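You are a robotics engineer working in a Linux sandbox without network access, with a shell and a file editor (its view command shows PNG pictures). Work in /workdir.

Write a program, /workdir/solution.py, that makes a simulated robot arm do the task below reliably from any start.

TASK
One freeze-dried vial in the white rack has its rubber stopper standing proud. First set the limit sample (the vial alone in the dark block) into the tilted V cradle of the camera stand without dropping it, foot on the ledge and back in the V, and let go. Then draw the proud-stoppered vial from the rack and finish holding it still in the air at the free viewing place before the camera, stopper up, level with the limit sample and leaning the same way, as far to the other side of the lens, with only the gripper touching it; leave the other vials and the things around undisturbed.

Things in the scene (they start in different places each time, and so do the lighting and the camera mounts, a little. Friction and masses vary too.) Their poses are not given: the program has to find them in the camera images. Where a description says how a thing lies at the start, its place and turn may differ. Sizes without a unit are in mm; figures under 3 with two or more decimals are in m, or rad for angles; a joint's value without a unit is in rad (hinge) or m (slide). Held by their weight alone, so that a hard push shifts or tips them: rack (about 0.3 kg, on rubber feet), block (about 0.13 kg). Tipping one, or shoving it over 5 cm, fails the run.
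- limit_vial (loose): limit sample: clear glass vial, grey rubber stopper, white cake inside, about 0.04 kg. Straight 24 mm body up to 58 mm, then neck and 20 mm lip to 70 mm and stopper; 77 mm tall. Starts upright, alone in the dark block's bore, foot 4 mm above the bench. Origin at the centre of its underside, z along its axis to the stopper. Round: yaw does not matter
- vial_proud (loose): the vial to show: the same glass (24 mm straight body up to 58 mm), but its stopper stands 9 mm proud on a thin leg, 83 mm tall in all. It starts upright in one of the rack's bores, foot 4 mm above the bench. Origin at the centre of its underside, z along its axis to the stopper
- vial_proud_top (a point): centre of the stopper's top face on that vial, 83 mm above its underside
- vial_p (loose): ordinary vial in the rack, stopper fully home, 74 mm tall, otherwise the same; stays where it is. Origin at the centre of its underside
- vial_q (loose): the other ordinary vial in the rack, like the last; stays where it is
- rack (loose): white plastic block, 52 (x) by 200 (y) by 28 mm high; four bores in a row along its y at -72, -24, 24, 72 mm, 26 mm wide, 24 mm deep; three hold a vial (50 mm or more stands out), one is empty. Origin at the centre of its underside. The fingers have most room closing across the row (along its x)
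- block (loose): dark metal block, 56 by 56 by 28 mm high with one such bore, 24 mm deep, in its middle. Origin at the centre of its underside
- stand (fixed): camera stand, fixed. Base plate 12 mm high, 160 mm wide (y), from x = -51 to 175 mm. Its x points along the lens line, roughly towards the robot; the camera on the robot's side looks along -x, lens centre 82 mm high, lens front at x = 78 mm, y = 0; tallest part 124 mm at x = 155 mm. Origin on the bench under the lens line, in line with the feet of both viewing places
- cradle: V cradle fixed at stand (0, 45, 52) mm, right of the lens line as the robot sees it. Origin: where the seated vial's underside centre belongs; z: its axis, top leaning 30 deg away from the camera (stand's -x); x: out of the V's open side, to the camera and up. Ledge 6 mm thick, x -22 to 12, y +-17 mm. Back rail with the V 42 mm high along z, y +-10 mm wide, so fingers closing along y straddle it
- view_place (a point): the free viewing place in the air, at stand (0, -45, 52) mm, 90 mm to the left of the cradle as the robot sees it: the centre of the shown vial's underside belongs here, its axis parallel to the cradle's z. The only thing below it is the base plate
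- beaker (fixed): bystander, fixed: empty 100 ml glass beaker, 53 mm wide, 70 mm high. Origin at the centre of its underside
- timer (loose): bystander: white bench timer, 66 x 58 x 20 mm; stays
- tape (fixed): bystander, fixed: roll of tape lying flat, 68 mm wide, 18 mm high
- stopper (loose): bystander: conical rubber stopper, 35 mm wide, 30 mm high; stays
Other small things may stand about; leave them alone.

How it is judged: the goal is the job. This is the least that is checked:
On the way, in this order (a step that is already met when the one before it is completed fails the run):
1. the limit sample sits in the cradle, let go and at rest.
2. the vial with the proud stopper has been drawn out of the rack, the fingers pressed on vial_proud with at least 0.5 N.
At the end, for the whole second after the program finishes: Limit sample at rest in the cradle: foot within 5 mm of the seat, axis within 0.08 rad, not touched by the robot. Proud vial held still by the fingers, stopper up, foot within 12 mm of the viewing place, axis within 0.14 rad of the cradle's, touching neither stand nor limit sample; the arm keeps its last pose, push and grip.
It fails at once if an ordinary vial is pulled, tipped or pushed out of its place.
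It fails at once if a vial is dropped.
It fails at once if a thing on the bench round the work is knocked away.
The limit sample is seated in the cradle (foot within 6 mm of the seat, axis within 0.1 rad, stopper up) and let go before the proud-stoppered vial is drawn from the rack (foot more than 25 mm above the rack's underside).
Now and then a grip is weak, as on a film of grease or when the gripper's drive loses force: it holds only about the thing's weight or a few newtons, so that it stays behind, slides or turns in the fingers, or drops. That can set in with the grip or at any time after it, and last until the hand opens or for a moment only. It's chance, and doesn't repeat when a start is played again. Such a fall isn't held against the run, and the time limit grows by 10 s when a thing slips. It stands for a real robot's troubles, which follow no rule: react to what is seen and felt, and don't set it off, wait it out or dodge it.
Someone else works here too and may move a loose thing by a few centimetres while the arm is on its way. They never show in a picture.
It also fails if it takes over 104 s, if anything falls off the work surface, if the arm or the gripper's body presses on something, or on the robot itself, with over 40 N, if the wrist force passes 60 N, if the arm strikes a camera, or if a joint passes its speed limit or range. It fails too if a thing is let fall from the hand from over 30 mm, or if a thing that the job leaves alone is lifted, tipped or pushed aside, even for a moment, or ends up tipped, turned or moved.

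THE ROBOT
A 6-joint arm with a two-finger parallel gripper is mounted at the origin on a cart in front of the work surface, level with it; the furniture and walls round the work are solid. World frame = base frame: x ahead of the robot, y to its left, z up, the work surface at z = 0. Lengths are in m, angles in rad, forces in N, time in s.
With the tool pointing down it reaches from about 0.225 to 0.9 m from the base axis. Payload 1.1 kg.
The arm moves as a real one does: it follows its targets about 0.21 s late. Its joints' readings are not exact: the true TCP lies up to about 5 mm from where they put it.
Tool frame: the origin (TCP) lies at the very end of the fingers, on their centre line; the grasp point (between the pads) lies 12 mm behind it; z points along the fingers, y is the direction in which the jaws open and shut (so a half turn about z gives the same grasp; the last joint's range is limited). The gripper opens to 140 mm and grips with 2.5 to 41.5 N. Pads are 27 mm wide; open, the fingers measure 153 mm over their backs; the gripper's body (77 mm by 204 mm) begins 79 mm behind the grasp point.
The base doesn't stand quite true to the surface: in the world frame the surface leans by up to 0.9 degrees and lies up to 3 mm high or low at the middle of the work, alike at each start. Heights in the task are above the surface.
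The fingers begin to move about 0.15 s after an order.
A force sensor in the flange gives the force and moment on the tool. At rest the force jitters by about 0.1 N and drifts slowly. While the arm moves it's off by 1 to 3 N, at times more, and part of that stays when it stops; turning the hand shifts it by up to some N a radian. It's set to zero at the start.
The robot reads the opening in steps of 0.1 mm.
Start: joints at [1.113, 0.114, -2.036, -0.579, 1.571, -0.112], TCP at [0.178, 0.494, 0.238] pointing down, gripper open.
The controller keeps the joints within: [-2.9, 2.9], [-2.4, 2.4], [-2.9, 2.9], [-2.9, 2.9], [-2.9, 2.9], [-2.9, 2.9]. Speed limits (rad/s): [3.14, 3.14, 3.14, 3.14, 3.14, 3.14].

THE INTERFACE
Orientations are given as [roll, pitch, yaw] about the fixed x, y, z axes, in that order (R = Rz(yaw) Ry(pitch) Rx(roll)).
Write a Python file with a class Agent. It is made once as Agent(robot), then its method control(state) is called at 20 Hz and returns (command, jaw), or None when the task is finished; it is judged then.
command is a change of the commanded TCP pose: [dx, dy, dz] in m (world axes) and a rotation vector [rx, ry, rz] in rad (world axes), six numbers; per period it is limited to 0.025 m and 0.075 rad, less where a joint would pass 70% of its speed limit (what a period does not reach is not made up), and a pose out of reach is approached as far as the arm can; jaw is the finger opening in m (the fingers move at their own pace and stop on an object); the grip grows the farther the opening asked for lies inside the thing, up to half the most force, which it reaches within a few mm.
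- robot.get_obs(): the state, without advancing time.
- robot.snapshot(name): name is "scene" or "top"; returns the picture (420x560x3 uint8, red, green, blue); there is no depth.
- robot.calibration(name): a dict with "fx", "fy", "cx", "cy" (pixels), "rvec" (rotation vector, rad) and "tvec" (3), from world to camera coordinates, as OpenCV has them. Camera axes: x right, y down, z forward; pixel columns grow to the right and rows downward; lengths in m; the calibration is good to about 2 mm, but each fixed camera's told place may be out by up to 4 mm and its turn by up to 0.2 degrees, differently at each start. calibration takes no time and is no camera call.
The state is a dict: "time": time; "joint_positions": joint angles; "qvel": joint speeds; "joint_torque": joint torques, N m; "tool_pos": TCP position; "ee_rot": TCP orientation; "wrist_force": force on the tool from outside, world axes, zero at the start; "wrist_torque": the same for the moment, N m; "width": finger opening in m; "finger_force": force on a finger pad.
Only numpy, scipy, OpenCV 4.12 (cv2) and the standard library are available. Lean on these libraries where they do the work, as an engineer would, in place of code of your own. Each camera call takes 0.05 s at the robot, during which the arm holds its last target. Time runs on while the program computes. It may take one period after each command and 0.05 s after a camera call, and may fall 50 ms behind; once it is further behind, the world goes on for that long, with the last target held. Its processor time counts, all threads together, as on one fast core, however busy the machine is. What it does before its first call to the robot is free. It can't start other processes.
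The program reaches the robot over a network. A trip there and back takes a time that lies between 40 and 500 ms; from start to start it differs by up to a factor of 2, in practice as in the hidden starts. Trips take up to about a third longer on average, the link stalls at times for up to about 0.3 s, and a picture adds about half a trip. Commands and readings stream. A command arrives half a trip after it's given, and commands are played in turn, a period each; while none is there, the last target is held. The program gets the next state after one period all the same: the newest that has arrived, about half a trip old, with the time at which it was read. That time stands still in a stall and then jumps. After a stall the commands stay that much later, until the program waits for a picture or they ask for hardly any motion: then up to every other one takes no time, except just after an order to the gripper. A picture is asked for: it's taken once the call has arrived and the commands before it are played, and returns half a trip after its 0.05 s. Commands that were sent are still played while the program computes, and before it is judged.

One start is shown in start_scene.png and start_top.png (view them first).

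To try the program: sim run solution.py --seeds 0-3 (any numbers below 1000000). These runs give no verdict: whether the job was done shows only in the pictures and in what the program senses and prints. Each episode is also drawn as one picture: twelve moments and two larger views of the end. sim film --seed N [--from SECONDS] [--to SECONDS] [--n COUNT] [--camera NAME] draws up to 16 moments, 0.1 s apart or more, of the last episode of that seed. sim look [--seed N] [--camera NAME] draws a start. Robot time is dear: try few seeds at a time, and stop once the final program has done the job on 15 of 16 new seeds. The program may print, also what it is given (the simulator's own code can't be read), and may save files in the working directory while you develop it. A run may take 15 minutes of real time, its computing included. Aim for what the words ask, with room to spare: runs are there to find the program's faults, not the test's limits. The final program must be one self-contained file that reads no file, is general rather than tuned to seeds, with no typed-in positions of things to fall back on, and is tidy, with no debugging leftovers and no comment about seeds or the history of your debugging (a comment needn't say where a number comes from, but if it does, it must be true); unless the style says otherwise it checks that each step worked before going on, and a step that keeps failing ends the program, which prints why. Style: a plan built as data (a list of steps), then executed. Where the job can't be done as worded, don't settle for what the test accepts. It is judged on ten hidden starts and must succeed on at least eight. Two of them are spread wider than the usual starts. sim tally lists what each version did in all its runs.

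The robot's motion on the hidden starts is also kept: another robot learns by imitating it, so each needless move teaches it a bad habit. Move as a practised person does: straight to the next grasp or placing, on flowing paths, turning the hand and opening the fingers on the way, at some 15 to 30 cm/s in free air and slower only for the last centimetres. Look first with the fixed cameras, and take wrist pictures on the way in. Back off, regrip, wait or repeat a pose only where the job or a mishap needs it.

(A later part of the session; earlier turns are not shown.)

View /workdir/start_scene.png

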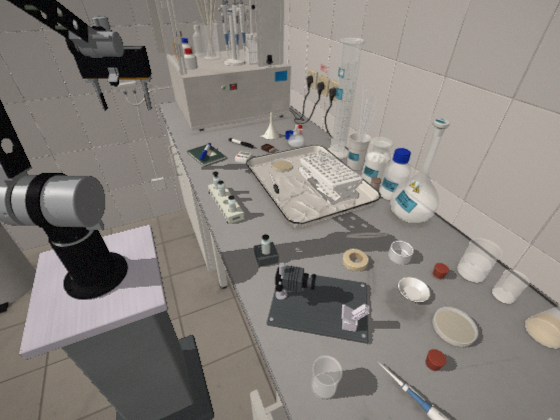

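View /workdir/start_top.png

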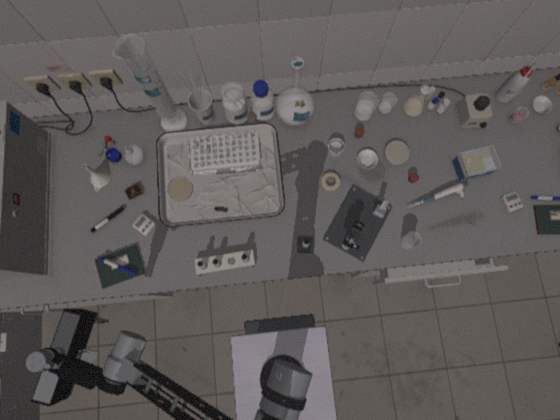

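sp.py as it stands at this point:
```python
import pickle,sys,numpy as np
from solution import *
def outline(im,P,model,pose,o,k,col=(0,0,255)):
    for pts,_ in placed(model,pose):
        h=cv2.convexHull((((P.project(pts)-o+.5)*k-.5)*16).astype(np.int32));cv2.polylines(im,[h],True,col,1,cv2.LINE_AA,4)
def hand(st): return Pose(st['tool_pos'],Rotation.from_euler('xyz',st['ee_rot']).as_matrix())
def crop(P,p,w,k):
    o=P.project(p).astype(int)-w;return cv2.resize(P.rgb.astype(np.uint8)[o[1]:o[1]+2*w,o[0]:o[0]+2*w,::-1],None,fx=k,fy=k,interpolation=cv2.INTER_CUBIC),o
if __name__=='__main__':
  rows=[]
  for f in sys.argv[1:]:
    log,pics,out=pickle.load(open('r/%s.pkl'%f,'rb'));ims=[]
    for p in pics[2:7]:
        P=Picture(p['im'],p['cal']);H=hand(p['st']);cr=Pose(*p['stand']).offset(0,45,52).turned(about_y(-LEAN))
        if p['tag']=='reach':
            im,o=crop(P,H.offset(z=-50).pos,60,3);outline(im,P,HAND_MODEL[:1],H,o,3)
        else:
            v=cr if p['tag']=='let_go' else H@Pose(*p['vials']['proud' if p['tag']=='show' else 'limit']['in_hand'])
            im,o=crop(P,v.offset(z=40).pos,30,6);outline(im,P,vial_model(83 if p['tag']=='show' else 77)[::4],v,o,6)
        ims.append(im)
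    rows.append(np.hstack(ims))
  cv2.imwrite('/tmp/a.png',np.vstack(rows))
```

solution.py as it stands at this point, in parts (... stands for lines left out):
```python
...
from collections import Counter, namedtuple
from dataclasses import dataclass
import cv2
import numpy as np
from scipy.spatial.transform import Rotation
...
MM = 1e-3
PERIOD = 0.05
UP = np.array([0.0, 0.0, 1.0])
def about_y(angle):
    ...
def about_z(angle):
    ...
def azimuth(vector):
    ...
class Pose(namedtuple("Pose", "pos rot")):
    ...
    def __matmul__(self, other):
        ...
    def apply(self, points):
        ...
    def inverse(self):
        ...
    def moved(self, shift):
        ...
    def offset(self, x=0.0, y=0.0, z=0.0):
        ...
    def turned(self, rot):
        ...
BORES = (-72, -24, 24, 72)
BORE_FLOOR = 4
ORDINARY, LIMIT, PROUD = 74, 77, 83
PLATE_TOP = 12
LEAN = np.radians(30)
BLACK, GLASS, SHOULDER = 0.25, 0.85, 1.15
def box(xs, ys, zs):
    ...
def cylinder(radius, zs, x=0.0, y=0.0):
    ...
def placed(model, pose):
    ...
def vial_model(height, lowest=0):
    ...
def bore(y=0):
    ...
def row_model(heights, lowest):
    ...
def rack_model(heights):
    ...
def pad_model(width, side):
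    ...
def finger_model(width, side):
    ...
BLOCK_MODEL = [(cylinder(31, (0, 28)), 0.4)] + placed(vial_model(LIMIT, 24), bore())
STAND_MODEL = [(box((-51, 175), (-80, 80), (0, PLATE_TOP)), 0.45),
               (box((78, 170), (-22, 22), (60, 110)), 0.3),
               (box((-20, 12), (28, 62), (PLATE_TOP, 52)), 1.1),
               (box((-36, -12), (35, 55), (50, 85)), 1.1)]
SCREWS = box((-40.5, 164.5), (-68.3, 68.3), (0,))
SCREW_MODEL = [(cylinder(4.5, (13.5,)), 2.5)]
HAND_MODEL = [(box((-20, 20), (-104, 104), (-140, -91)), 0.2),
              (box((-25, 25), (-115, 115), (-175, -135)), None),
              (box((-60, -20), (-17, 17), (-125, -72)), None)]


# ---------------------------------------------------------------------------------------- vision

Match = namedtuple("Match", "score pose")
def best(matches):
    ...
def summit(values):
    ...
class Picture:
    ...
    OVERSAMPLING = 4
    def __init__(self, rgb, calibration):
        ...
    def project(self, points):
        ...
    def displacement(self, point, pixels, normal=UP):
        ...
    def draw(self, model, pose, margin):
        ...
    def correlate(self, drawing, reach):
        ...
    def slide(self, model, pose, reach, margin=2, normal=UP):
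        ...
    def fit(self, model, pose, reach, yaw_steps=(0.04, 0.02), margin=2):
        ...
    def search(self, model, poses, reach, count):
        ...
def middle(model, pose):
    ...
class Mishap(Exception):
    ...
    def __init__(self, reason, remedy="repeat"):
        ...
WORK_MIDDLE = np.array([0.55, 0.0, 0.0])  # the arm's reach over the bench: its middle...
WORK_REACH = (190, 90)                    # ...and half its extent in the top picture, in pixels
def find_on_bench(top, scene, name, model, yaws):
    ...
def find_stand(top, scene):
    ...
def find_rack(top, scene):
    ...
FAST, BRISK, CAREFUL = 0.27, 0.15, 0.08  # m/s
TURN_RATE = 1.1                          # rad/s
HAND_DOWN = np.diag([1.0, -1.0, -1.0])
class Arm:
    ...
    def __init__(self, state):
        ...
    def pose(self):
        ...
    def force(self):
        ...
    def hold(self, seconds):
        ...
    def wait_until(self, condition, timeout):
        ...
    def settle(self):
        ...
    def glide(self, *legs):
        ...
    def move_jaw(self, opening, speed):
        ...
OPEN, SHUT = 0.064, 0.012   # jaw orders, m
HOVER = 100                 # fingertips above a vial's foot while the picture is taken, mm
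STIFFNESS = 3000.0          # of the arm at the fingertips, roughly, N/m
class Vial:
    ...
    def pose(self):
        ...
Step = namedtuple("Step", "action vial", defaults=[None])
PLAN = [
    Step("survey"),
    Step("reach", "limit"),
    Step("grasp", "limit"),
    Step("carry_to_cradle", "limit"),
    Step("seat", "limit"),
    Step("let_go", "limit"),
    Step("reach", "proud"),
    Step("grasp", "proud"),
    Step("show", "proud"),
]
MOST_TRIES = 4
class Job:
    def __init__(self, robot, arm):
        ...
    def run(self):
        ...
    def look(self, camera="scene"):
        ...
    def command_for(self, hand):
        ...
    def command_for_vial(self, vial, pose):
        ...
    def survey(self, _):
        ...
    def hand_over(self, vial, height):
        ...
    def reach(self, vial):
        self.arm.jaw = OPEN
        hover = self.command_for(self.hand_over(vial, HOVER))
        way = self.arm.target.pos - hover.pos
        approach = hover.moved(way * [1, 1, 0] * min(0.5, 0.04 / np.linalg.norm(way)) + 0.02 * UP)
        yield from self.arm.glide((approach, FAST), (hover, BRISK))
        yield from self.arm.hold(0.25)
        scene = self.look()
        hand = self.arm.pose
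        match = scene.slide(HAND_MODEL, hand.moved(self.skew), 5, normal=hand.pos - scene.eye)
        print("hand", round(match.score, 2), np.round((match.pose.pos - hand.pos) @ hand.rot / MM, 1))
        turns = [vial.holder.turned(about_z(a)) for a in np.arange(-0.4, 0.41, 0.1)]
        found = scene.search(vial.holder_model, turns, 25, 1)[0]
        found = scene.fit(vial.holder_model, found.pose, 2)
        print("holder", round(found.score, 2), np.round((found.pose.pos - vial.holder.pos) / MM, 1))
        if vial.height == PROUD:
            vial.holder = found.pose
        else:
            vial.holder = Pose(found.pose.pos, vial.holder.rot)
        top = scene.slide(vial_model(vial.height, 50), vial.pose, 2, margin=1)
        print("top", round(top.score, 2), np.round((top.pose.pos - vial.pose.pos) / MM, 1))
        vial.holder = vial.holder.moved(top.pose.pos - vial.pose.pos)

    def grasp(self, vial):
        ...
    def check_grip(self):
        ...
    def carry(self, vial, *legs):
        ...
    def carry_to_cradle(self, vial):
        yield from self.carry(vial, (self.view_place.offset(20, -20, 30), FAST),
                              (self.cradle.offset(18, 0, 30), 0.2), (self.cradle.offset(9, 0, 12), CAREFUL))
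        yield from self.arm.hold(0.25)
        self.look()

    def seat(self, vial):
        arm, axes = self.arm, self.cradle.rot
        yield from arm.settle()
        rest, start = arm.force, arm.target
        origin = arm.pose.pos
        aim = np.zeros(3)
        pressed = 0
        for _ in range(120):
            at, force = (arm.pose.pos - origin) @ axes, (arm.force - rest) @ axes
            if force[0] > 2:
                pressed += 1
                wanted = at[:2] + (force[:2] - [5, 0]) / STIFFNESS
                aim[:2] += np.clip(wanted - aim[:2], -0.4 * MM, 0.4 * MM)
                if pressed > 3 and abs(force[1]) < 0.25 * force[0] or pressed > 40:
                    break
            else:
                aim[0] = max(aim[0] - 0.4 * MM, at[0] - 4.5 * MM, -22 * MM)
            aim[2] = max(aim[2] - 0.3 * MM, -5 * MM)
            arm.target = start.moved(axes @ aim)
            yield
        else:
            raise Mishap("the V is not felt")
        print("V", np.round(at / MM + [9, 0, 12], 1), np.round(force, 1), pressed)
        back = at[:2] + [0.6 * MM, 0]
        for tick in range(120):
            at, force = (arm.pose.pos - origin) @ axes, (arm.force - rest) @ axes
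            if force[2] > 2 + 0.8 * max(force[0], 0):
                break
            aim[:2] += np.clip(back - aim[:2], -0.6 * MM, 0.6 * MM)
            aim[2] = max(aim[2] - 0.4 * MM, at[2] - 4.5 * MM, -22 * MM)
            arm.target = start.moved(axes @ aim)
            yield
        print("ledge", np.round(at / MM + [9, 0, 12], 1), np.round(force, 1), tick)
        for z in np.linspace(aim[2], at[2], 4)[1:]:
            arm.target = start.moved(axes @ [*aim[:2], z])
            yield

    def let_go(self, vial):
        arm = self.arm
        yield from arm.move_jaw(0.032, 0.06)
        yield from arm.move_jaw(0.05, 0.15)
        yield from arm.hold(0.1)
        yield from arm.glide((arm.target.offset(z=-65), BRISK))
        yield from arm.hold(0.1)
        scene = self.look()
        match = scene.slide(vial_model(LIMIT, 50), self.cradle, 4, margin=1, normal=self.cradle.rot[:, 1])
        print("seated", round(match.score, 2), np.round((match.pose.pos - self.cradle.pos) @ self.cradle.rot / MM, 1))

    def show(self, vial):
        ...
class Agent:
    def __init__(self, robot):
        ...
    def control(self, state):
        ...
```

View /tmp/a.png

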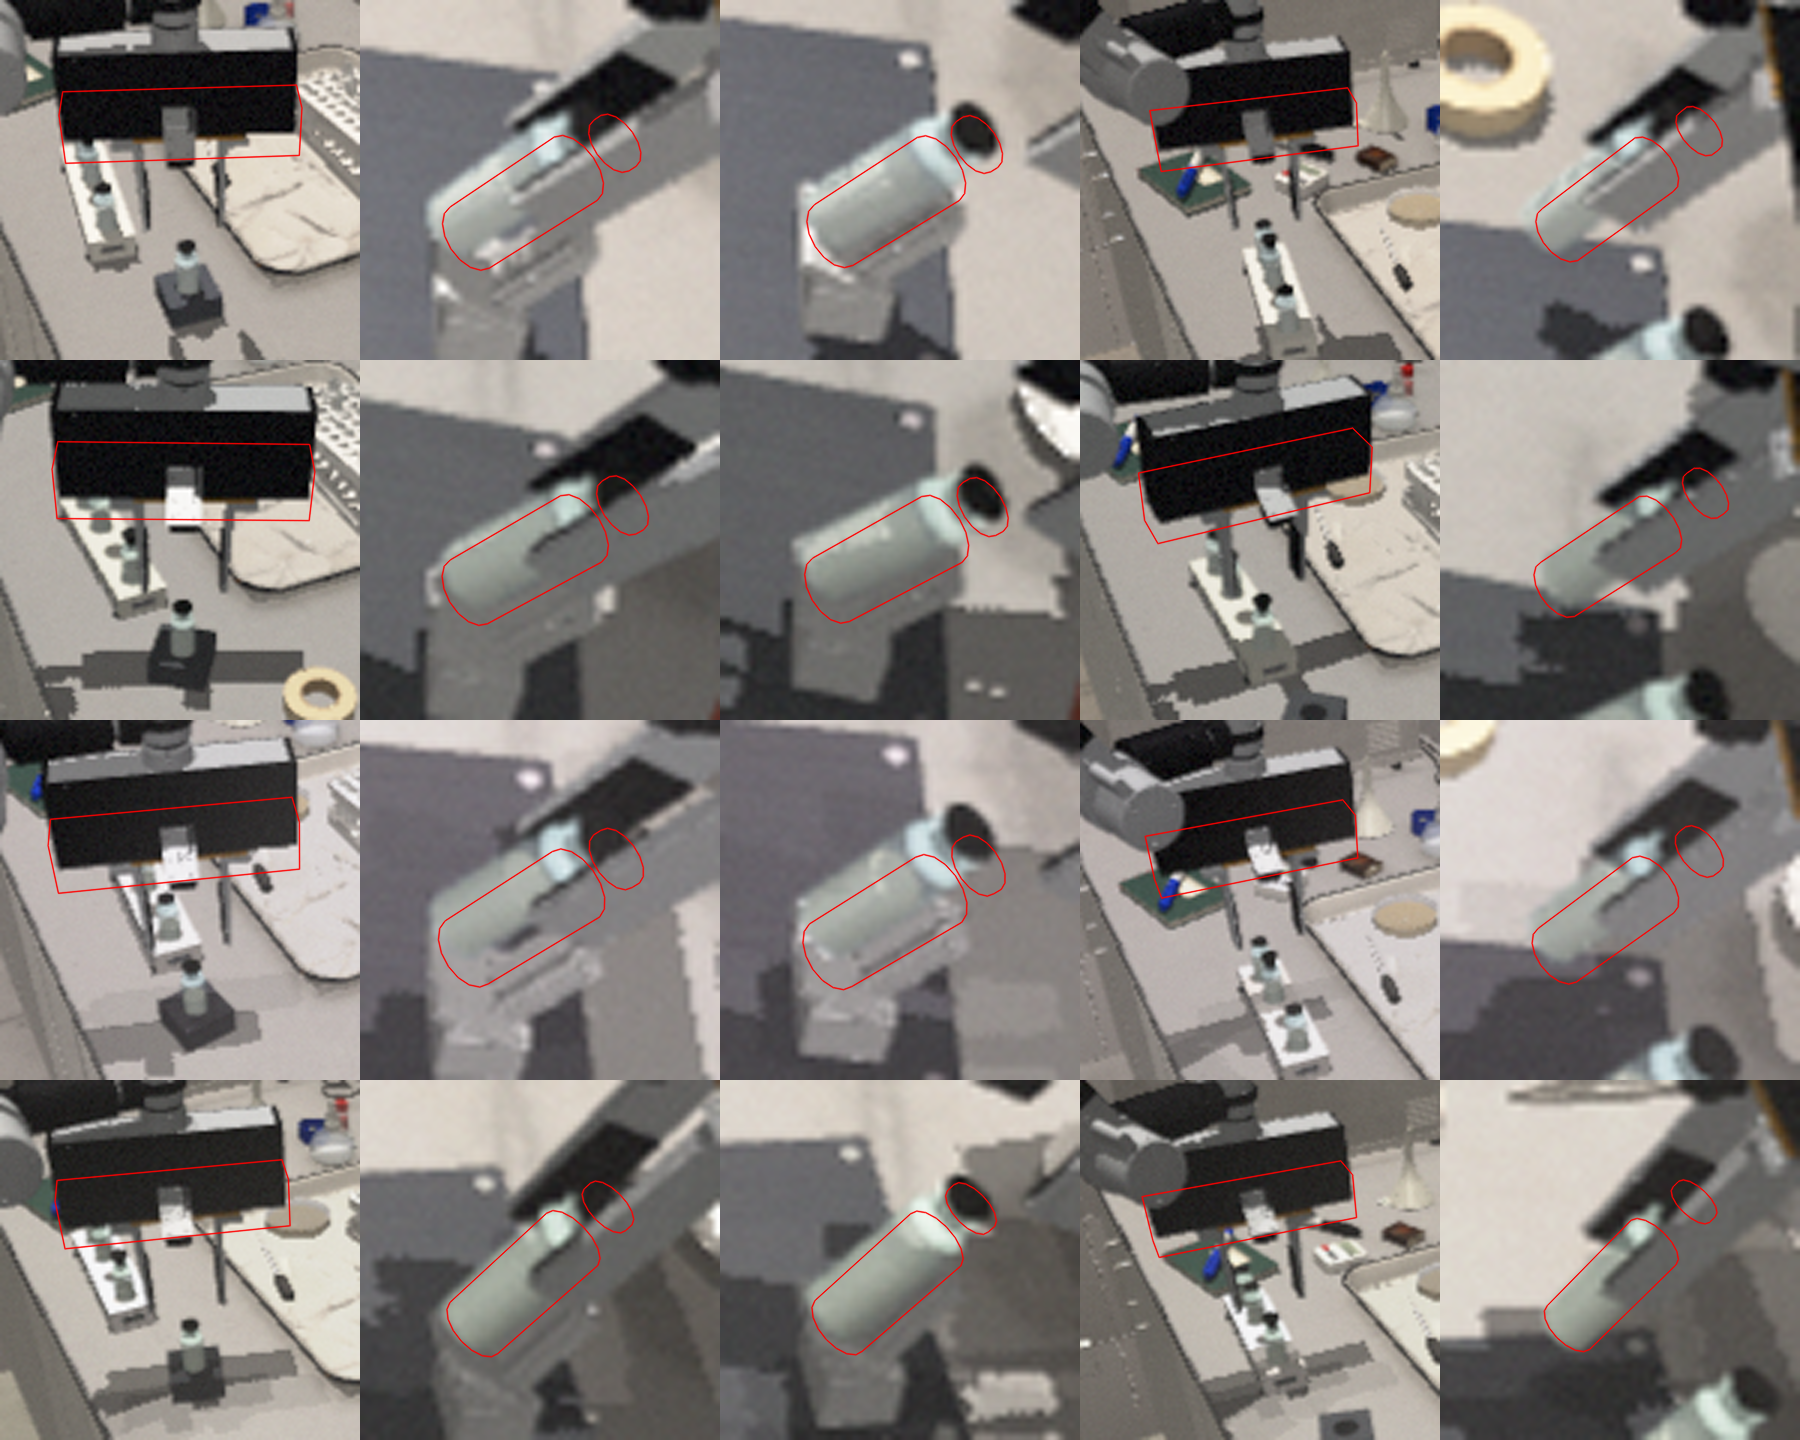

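```bash
cd /workdir; cat > t6.py <<'E'
from sp import *
rows=[]
for f in sys.argv[1:]:
    log,pics,out=pickle.load(open('r/%s.pkl'%f,'rb'));ims=[]
    S=Pose(*pics[2]['stand']);cr=S.offset(0,45,52).turned(about_y(-LEAN))
    for p,ov in((pics[1],0),(pics[1],1),(pics[4],0),(pics[5],0),(pics[5],2)):
        P=Picture(p['im'],p['cal']);im,o=crop(P,cr.offset(z=15).pos,30,6)
        if ov==1:
            outline(im,P,[(box((-22,12),(-17,17),(0,)),1),(box((-22,-7),(-10,10),(42,)),1),(box((-22,-7),(10,),(0,42)),1)],cr,o,6)
            outline(im,P,[(box((-51,175),(-80,80),(12,)),1)],S,o,6,(0,255,0))
        if ov==2: outline(im,P,vial_model(77)[::4],cr,o,6)
        ims.append(im)
    rows.append(np.hstack(ims))
cv2.imwrite('/tmp/a.png',np.vstack(rows))
E
python3 t6.py 24328 89962 35422 58652
```

View /tmp/a.png

View /workdir/pics/film_32_6.png

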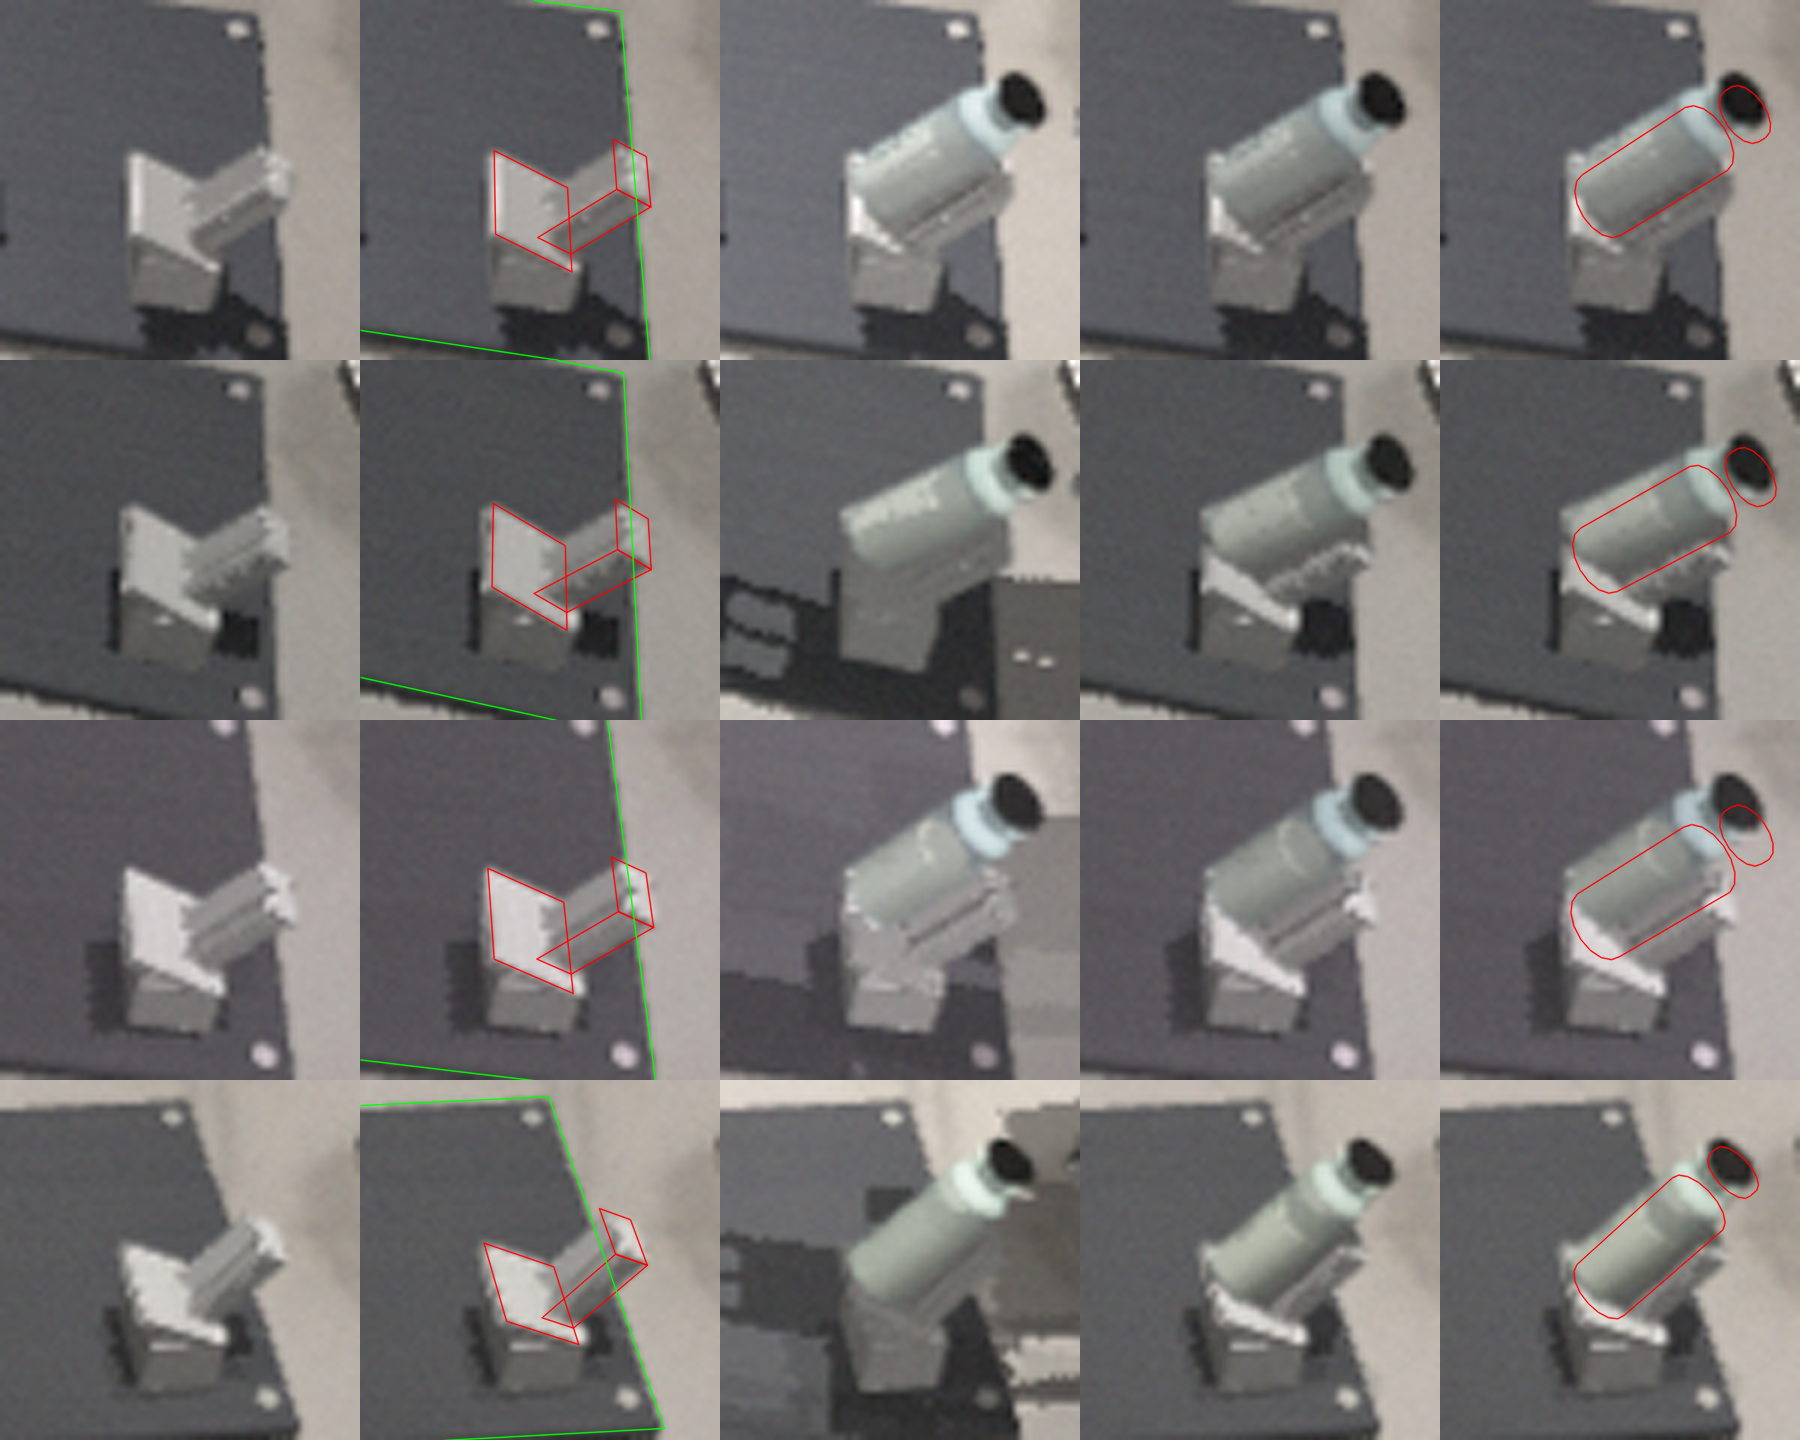

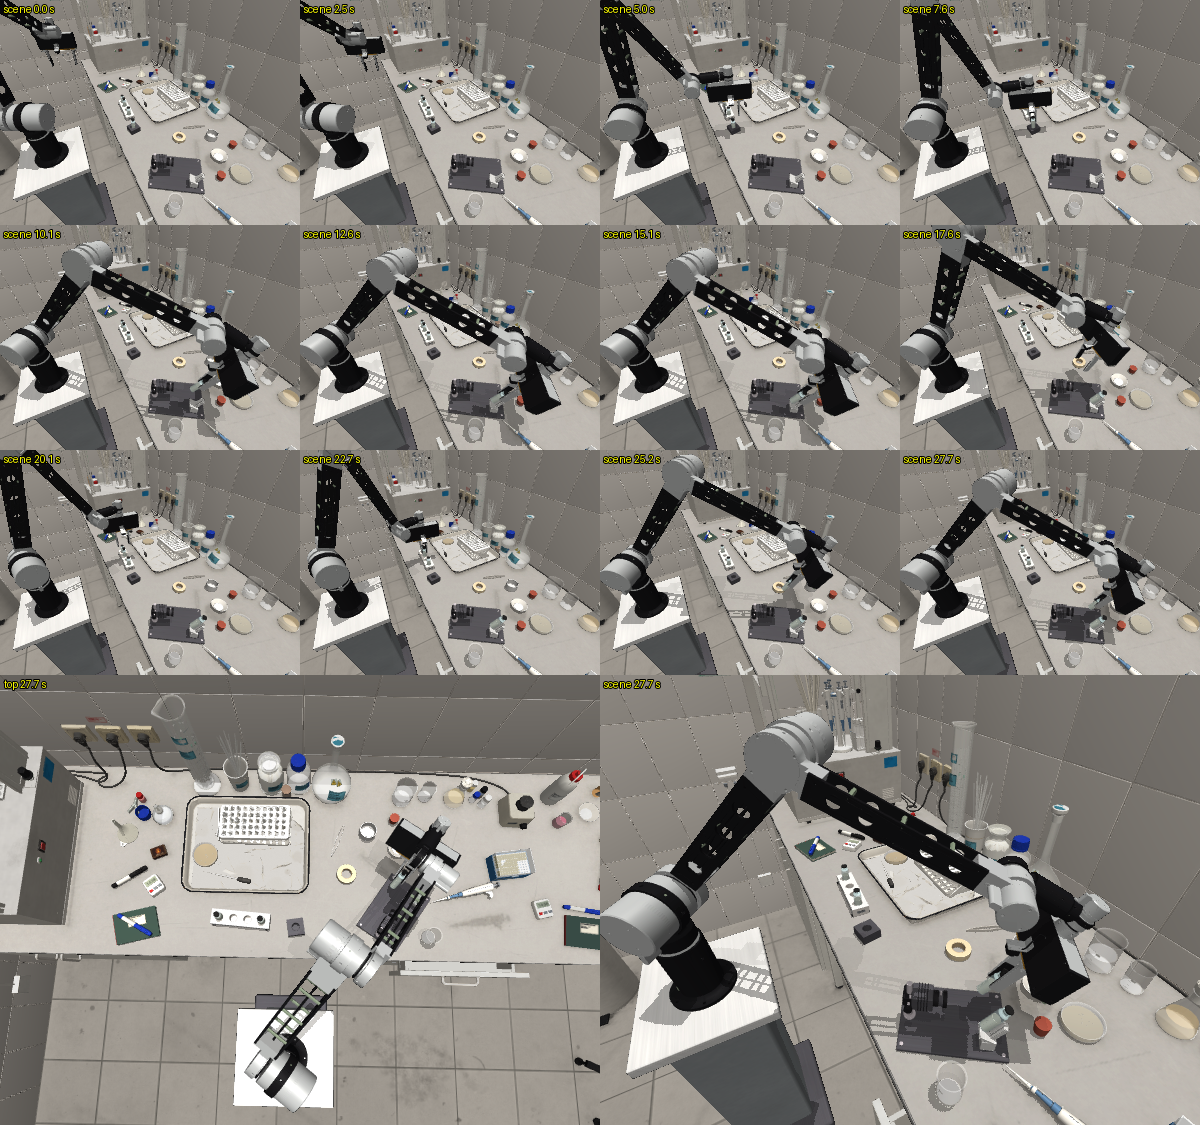

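```bash
cd /workdir; cat > probe.py <<'E'

def _seat(self,vial):
    arm,axes=self.arm,self.cradle.rot
    self.look('top')
    base=arm.target.moved(axes@[0,0,-.004]); org=self.command_for_vial(vial,self.cradle).pos
    res=[]
    for y in (-9,-6,-3,0,3,6,9,12,15):
        yield from arm.glide((base.moved(axes@[-.002,y*MM,0]),.03)); yield from arm.hold(.7)
        rest=arm.force; first=None
        for _ in range(90):
            f=(arm.force-rest)@axes
            if f[0]>1 and first is None: first=(arm.pose.pos-org)@axes/MM
            if f[0]>2: break
            arm.target=arm.target.moved(-axes[:,0]*.0003); yield
        yield from arm.hold(.7)
        print(y,np.round(first,1),np.round((arm.pose.pos-org)@axes/MM,1),np.round((arm.force-rest)@axes,1)); res.append((first[0],y))
        yield from arm.glide((base.moved(axes@[-.002,y*MM,0]),.03))
    yield from arm.glide((base.moved(axes@[0,min(res)[1]*MM,0]).moved(axes@[0,0,.004]),.03))
    yield from arm.hold(.4); self.look()
    yield from _s(self,vial)
_s=Job.seat; Job.seat=_seat
def _end(self,_):
    self.look('top'); yield
Job.end=_end
PLAN[7:]=[Step('end')]
E
cat solution.py tail.py probe.py > dev.py; mv r r0; mkdir r; sim run dev.py --seeds 6-7
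```

```text
seed 6: ran (76.01 s, 0.92 s of it while the program computed)
  peaks (forces smoothed over 0.04 s; joint_speed as a share of its limit): {'wrist_N': 9.13, 'joint_speed': 0.31}
  printed:
    hand 0.78 [ 10.1   0.6 -11.9]
    holder 0.81 [ 0.5 -0.3  0. ]
    top 0.93 [0.9 2.3 0. ]
    -9 [-5.  -9.8  8.5] [ -8.  -10.6   8.5] [ 6.2 -4.1  0.5]
    -6 [-3.2 -6.7  8.6] [-6.6 -7.2  8.9] [ 8.1 -0.7  3.3]
    -3 [ 0.4 -3.5  8.6] [-6.3 -3.7  8.8] [ 9.1 -0.7  2.2]
    0 [ 4.3 -0.3  8.6] [-6.5 -0.8  8.8] [10.2 -0.3  2.4]
    3 [-5.3  2.2  8.5] [-7.3  2.2  8.8] [9.  0.  1.4]
    6 [-7.3  5.2  8.5] [-9.7  5.4  8.8] [ 8.3 -0.8  3. ]
    9 [-4.2  8.2  8.5] [-10.1   8.2   8.7] [8.3 0.1 1.4]
    12 [-7.7 11.3  8.5] [-10.2  11.4   8.7] [7.6 0.8 2.4]
    15 [-8.3 14.2  8.4] [-10.9  14.3   8.5] [ 8.7 -0.2  1.6]
    V [-10.6   0.1   7. ] [ 6.4 -0.4  2.3] 4
    ledge [-10.7  -0.1   6.5] [4.5 0.1 5.9] 14
    seated 0.96 [-6.9 -0.  -8. ]
    hand 0.82 [  9.7   2.  -15.4]
    holder 0.82 [0.5 1.1 0. ]
    top 0.92 [-0.7 -1.4  0. ]
    key 35422
seed 7: ran (69.58 s, 0.88 s of it while the program computed)
  peaks (forces smoothed over 0.04 s; joint_speed as a share of its limit): {'wrist_N': 10.69, 'joint_speed': 0.31}
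  printed:
    hand 0.91 [  9.7  -2.3 -13.9]
    holder 0.87 [ 0.1 -0.   0. ]
    top 0.9 [0.3 1.7 0. ]
    -9 [ 1.5 -9.7  8.6] [-1.1 -9.9  9.1] [ 7.  -0.5  2.6]
    -6 [ 1.3 -6.5  8.6] [-1.3 -6.5  9. ] [8.6 0.6 2.6]
    -3 [ 0.2 -3.7  8.6] [-2.1 -3.6  9. ] [ 9.  -0.7  1.7]
    0 [-1.6 -0.8  8.6] [-3.8 -0.6  9. ] [ 9.5 -0.3  2.4]
    3 [-4.   2.2  8.6] [-6.1  2.3  9. ] [ 9.5 -0.3  3.1]
    6 [-3.7  5.3  8.6] [-5.9  5.3  8.9] [ 9.2 -1.   2.5]
    9 [0.6 8.3 8.6] [-5.8  8.4  8.7] [ 9.9 -0.4  1.6]
    12 [-0.5 11.2  8.6] [-6.8 11.3  8.6] [ 9.4 -0.7  2. ]
    15 [-2.4 14.2  8.6] [-8.3 14.3  8.6] [ 9.  -0.5  0.9]
    V [-8.8  0.   7.1] [7.4 0.1 1.8] 4
    ledge [-8.7 -0.5  4. ] [3.  1.4 4.6] 18
    seated 0.82 [-6.4 -0.   2.4]
    hand 0.9 [  9.2   1.8 -15.9]
    holder 0.64 [-1.4 -0.2  0. ]
    top 0.88 [-0.   1.8 -0. ]
    key 58652
seed 6 drawn, picture: /workdir/pics/film_34_6.png
seed 7 drawn, picture: /workdir/pics/film_34_7.png
2 run
```

```bash
cd /workdir; cat > t7.py <<'E'
from sp import *
rows=[]
for f in sys.argv[1:]:
    log,pics,out=pickle.load(open('r/%s.pkl'%f,'rb'));ims=[]
    S=Pose(*pics[2]['stand']);cr=S.offset(0,45,52).turned(about_y(-LEAN));print([(p['tag'],p['cam']) for p in pics])
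    for p,w,k in((pics[4],50,5),(pics[3],62,4.032258),(pics[-1],25,10),(pics[-2],25,10)):
        P=Picture(p['im'],p['cal']);im,o=crop(P,cr.offset(z=15 if k==10 else 130).pos,w,k);H=hand(p['st'])
        if p['cam']=='top': im=cv2.convertScaleAbs(im,alpha=1.6)
        if k==10: outline(im,P,vial_model(77)[::4]+placed([(cylinder(4,(13.5,),x/MM,y/MM),1) for x,y,_ in SCREWS],cr.inverse()@S),cr,o,k)
        else: outline(im,P,[(box((-20,20),(-102,102),(z,)),1) for z in(-110,-190)],H,o,k)
        ims.append(im[:500,:500])
    rows.append(np.hstack(ims))
cv2.imwrite('/tmp/a.png',np.vstack(rows))
E
python3 t7.py 35422 58652
```

View /tmp/a.png

```text
[('survey', 'top'), ('survey', 'scene'), ('reach', 'scene'), ('carry_to_cradle', 'scene'), ('_seat', 'top'), ('_seat', 'scene'), ('let_go', 'scene'), ('reach', 'scene'), ('_end', 'top')]
[('survey', 'top'), ('survey', 'scene'), ('reach', 'scene'), ('carry_to_cradle', 'scene'), ('_seat', 'top'), ('_seat', 'scene'), ('let_go', 'scene'), ('reach', 'scene'), ('_end', 'top')]
```

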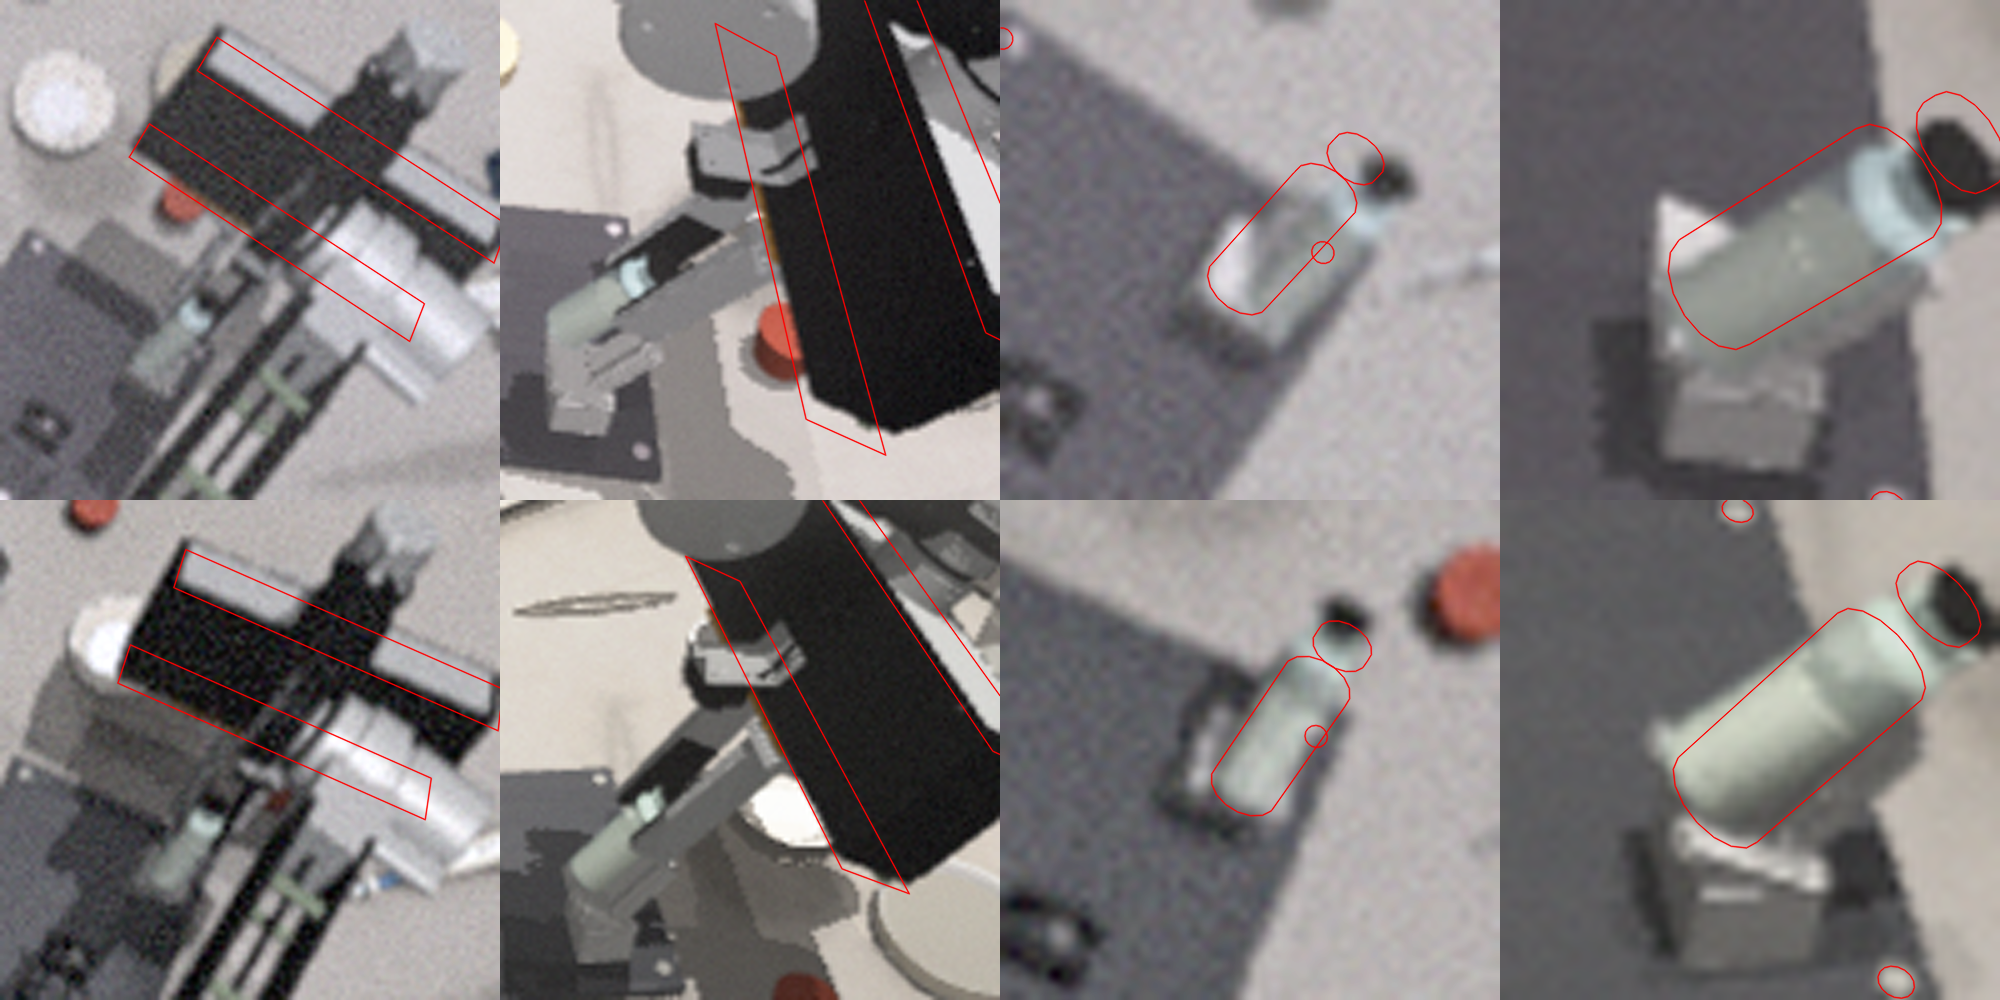

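```bash
cd /workdir; cat > t8.py <<'E'
from sp import *
import glob
np.set_printoptions(precision=1,suppress=True,linewidth=200)
def HM(zb=-112,zt=-190,L=102,X=20):
    return [(box((-X,X),(-L,L),(zt,zb)),0.2),(box((-X+3,X-3),(-L+3,L-3),(zt,)),1.0),
      (cylinder(42,(zt,zt-80)),None),(box((-60,-X),(-17,17),(-135,-85)),None)]
S=[]
for f in sorted(glob.glob('r0/*.pkl')):
    log,pics,out=pickle.load(open(f,'rb'))
    S+=[(Picture(p['im'],p['cal']),hand(p['st'])) for p in pics if p['tag']=='reach']
for kw in [{},dict(zb=-108),dict(zb=-116),dict(zt=-186),dict(zt=-194),dict(L=100),dict(L=104),dict(X=18),dict(X=22)]:
    M=[P.slide(HM(**kw),H,5) for P,H in S]
    d=np.array([(m.pose.pos-H.pos)@H.rot/MM for m,(P,H) in zip(M,S)])
    print(kw,np.mean([m.score for m in M]).round(3),d.mean(0),d.std(0))
    if not kw: print(d.T,[round(float(m.score),2) for m in M])
ims=[]
for P,H in S[:8]:
    H=P.slide(HM(),H,5).pose
    im,o=crop(P,H.offset(z=-120).pos,56,4);outline(im,P,HM(),H,o,4);ims.append(im)
cv2.imwrite('/tmp/a.png',np.vstack([np.hstack(ims[:4]),np.hstack(ims[4:])]))
E
python3 t8.py
```

View /tmp/a.png

```text
{} 0.829 [4.6 0.2 0. ] [1.8 2.  0. ]
[[ 5.8  5.4  8.1  6.4  2.8  1.6  5.9  3.9  3.1  2.6  5.7  4.5]
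 [-2.5 -0.2  0.9  3.5 -1.1  0.3  1.3  2.4  0.1  2.5 -3.3 -1.5]
 [ 0.   0.   0.   0.   0.   0.   0.   0.   0.   0.   0.   0. ]] [0.89, 0.75, 0.83, 0.75, 0.83, 0.79, 0.89, 0.77, 0.89, 0.91, 0.88, 0.77]
{'zb': -108} 0.845 [8.5 0.5 0. ] [2.  2.2 0. ]
{'zb': -116} 0.783 [ 0.1 -0.4 -0. ] [2.8 1.7 0. ]
{'zt': -186} 0.787 [8.1 0.5 0. ] [1.8 2.1 0. ]
{'zt': -194} 0.835 [ 0.6 -0.3  0. ] [2.1 1.8 0. ]
{'L': 100} 0.825 [4.4 0.4 0. ] [1.9 2.  0. ]
{'L': 104} 0.808 [ 4.6 -0.2  0. ] [1.7 2.2 0. ]
{'X': 18} 0.835 [2.8 0.1 0. ] [2.  1.9 0. ]
{'X': 22} 0.819 [6.4 0.1 0. ] [1.9 1.9 0. ]
```

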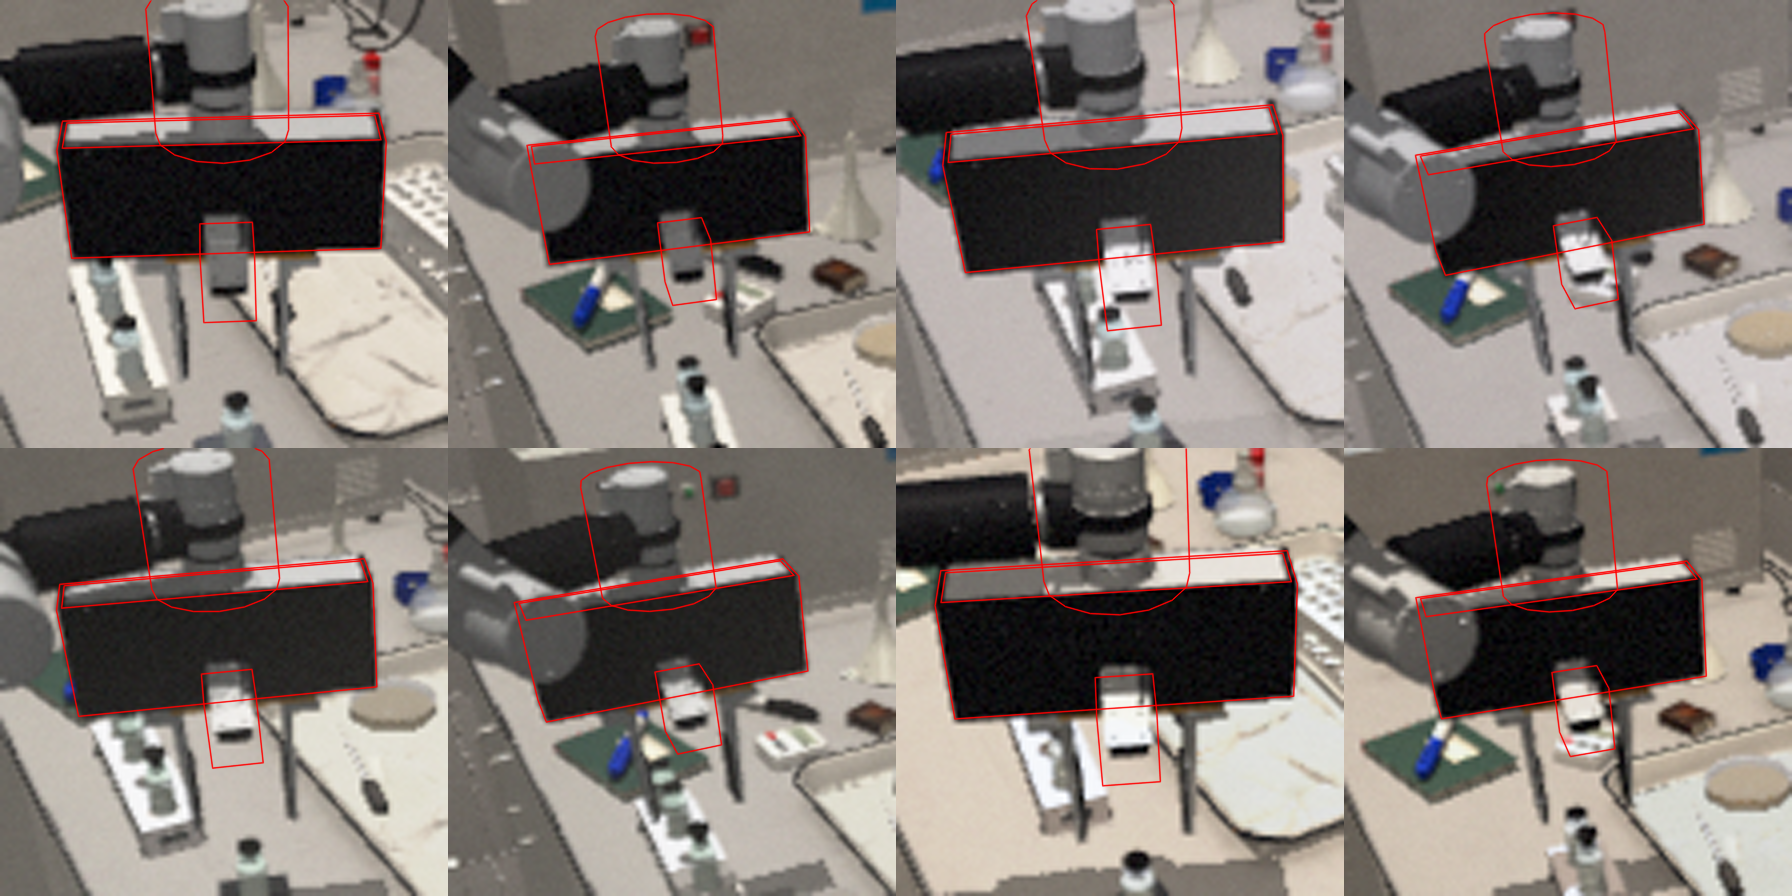

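```bash
cd /workdir; python3 - <<'E'
s=open('solution.py').read()
a=s.index('HAND_MODEL = [');b=s.index('# ------',a)
s=s[:a]+'''HAND_MODEL = [(box((-19, 19), (-101, 101), (-194, -110)), 0.2),
              (box((-16, 16), (-98, 98), (-194,)), 1.0),
              (cylinder(42, (-194, -270)), None),
              (box((-60, -19), (-17, 17), (-140, -90)), None)]


'''+s[b:]
s=s.replace('''        match = scene.slide(HAND_MODEL, hand.moved(self.skew), 5, normal=hand.pos - scene.eye)
''','''        match = scene.slide(HAND_MODEL, hand, 5)
        self.skew = match.pose.pos - hand.pos
''')
s=s.replace('''(self.cradle.offset(18, 0, 30), 0.2), (self.cradle.offset(9, 0, 12), CAREFUL))
        yield from self.arm.hold(0.25)
        self.look()
''','''(self.cradle.offset(10, 0, 22), 0.15))
        yield from self.arm.hold(0.25)
        self.look()
        self.look("top")
        yield from self.arm.glide((self.command_for_vial(vial, self.cradle.offset(7, 0, 10).turned(about_y(0.04))), 0.05))
''')
s=s.replace('''        self.look()
        self.check_grip()
''','''        self.look()
        self.look("top")
        self.check_grip()
''')
a=s.index('        aim = np.zeros(3)');b=s.index('        for tick in range')
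s=s[:a]+'''        aim = np.zeros(3)
        for _ in range(120):
            at, force = (arm.pose.pos - origin) @ axes, (arm.force - rest) @ axes
            if force[0] > 1.2:
                break
            aim[0] = max(aim[0] - 0.25 * MM, at[0] - 3.5 * MM, -22 * MM)
            aim[2] = max(aim[2] - 0.3 * MM, -5 * MM)
            arm.target = start.moved(axes @ aim)
            yield
        print("V", np.round(at / MM + [7, 0, 10], 1), np.round(force, 1))
        back = [at[0], 0]
'''+s[b:]
s=s.replace('at / MM + [9, 0, 12]','at / MM + [7, 0, 10]')
s=s.replace('''        scene = self.look()
        match = scene.slide(vial_model(LIMIT, 50), self.cradle''','''        scene = self.look()
        self.look("top")
        match = scene.slide(vial_model(LIMIT, 50), self.cradle''')
open('solution.py','w').write(s)
E
cat solution.py tail.py > dev.py; rm r/*; sim run dev.py --seeds 6-11
```

```text
seed 6: ran (29.31 s, 0.93 s of it while the program computed)
  peaks (forces smoothed over 0.04 s; joint_speed as a share of its limit): {'wrist_N': 8.39, 'joint_speed': 0.29}
  printed:
    hand 0.84 [4.7 0.8 0. ]
    holder 0.81 [ 0.5 -0.3  0. ]
    top 0.94 [1.  2.3 0. ]
    V [2.1 0.2 4.2] [ 1.5 -0.3 -0.6]
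    ledge [1.6 0.1 1.2] [1.7 0.3 3.8] 21
    seated 0.95 [ 4.6 -0.   4.4]
    hand 0.76 [3.7 3.2 0. ]
    holder 0.82 [ 0.4  1.1 -0. ]
    top 0.92 [-0.8 -1.6 -0. ]
    key 35422
seed 7: ran (29.55 s, 0.9 s of it while the program computed)
  peaks (forces smoothed over 0.04 s; joint_speed as a share of its limit): {'wrist_N': 7.73, 'joint_speed': 0.3}
  printed:
    hand 0.86 [-0.9 -0.9 -0. ]
    holder 0.87 [ 0.1 -0.1  0. ]
    top 0.9 [0.2 1.6 0. ]
    V [0.7 0.5 4.5] [ 1.4  0.3 -0.3]
    ledge [-0.3  0.1  3. ] [2.2 0.3 4.1] 16
    seated 0.93 [7.9 0.  5.8]
    hand 0.81 [-1.4  0.4 -0. ]
    holder 0.65 [-1.4 -0.2 -0. ]
    top 0.87 [-0.1  1.6 -0. ]
    key 58652
seed 8: ran (28.32 s, 0.93 s of it while the program computed)
  peaks (forces smoothed over 0.04 s; joint_speed as a share of its limit): {'wrist_N': 8.62, 'joint_speed': 0.31}
  printed:
    hand 0.89 [4.2 0.9 0. ]
    holder 0.79 [0.2 0.1 0. ]
    top 0.92 [0.6 1.6 0. ]
    V [3.6 0.2 5.6] [1.3 0.2 0.4]
    ledge [ 3.1 -0.4 -0.2] [ 0.9 -0.9  3.8] 24
    seated 0.96 [2.7 0.  2.8]
    hand 0.8 [0.1 3.5 0. ]
    holder 0.74 [-0.2  0.7 -0. ]
    top 0.93 [ 0. -1. -0.]
    key 21807
seed 9: ran (28.96 s, 0.94 s of it while the program computed)
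  peaks (forces smoothed over 0.04 s; joint_speed as a share of its limit): {'wrist_N': 8.77, 'joint_speed': 0.31}
  printed:
    hand 0.91 [ 5.3 -2.4  0. ]
    holder 0.84 [0.1 0.3 0. ]
    top 0.92 [0.6 1.3 0. ]
    V [0.3 0.4 4.7] [ 1.4  0.8 -0.3]
    ledge [-0.3 -0.8  1. ] [2.1 0.  3.8] 21
    seated 0.96 [ 2.3 -0.   2.9]
    hand 0.85 [10.2  5.2  0. ]
    holder 0.79 [0.1 0.5 0. ]
    top 0.93 [ 0.1 -0.   0. ]
    key 14687
seed 10: ran (29.35 s, 0.93 s of it while the program computed)
  peaks (forces smoothed over 0.04 s; joint_speed as a share of its limit): {'wrist_N': 10.38, 'joint_speed': 0.27}
  printed:
    hand 0.85 [10.7  0.4  0. ]
    holder 0.73 [-0.7  1.2  0. ]
    top 0.9 [0.4 0.2 0. ]
    V [5.9 0.  8.9] [ 1.4 -0.9  1.4]
    ledge [ 5.3 -0.3  1.8] [ 0.1 -1.7  2.4] 22
    seated 0.93 [0.2 0.  1.5]
    hand 0.75 [10.4  4.6  0. ]
    holder 0.79 [ 0.2  1.1 -0. ]
    top 0.97 [-0.3 -1.2 -0. ]
    key 94003
seed 11: ran (28.97 s, 0.94 s of it while the program computed)
  peaks (forces smoothed over 0.04 s; joint_speed as a share of its limit): {'wrist_N': 7.85, 'joint_speed': 0.31}
  printed:
    hand 0.91 [-2.2 -2.7 -0. ]
    holder 0.82 [0.1 0.  0. ]
    top 0.95 [0.7 1.1 0. ]
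    V [-0.5  0.2  4.8] [ 1.3 -0.   0.6]
    ledge [-1.1  0.3  2.1] [1.7 0.5 3.7] 17
    seated 0.95 [ 5.5 -0.   5.1]
    hand 0.84 [-3.1 -2.5 -0. ]
    holder 0.77 [ 0.8  2.8 -0. ]
    top 0.94 [-0.7 -0.3 -0. ]
    key 88404
seed 6 drawn, picture: /workdir/pics/film_40_6.png
seed 7 drawn, picture: /workdir/pics/film_40_7.png
seed 8 drawn, picture: /workdir/pics/film_40_8.png
seed 9 drawn, picture: /workdir/pics/film_40_9.png
seed 10 drawn, picture: /workdir/pics/film_40_10.png
seed 11 drawn, picture: /workdir/pics/film_40_11.png
6 run
```

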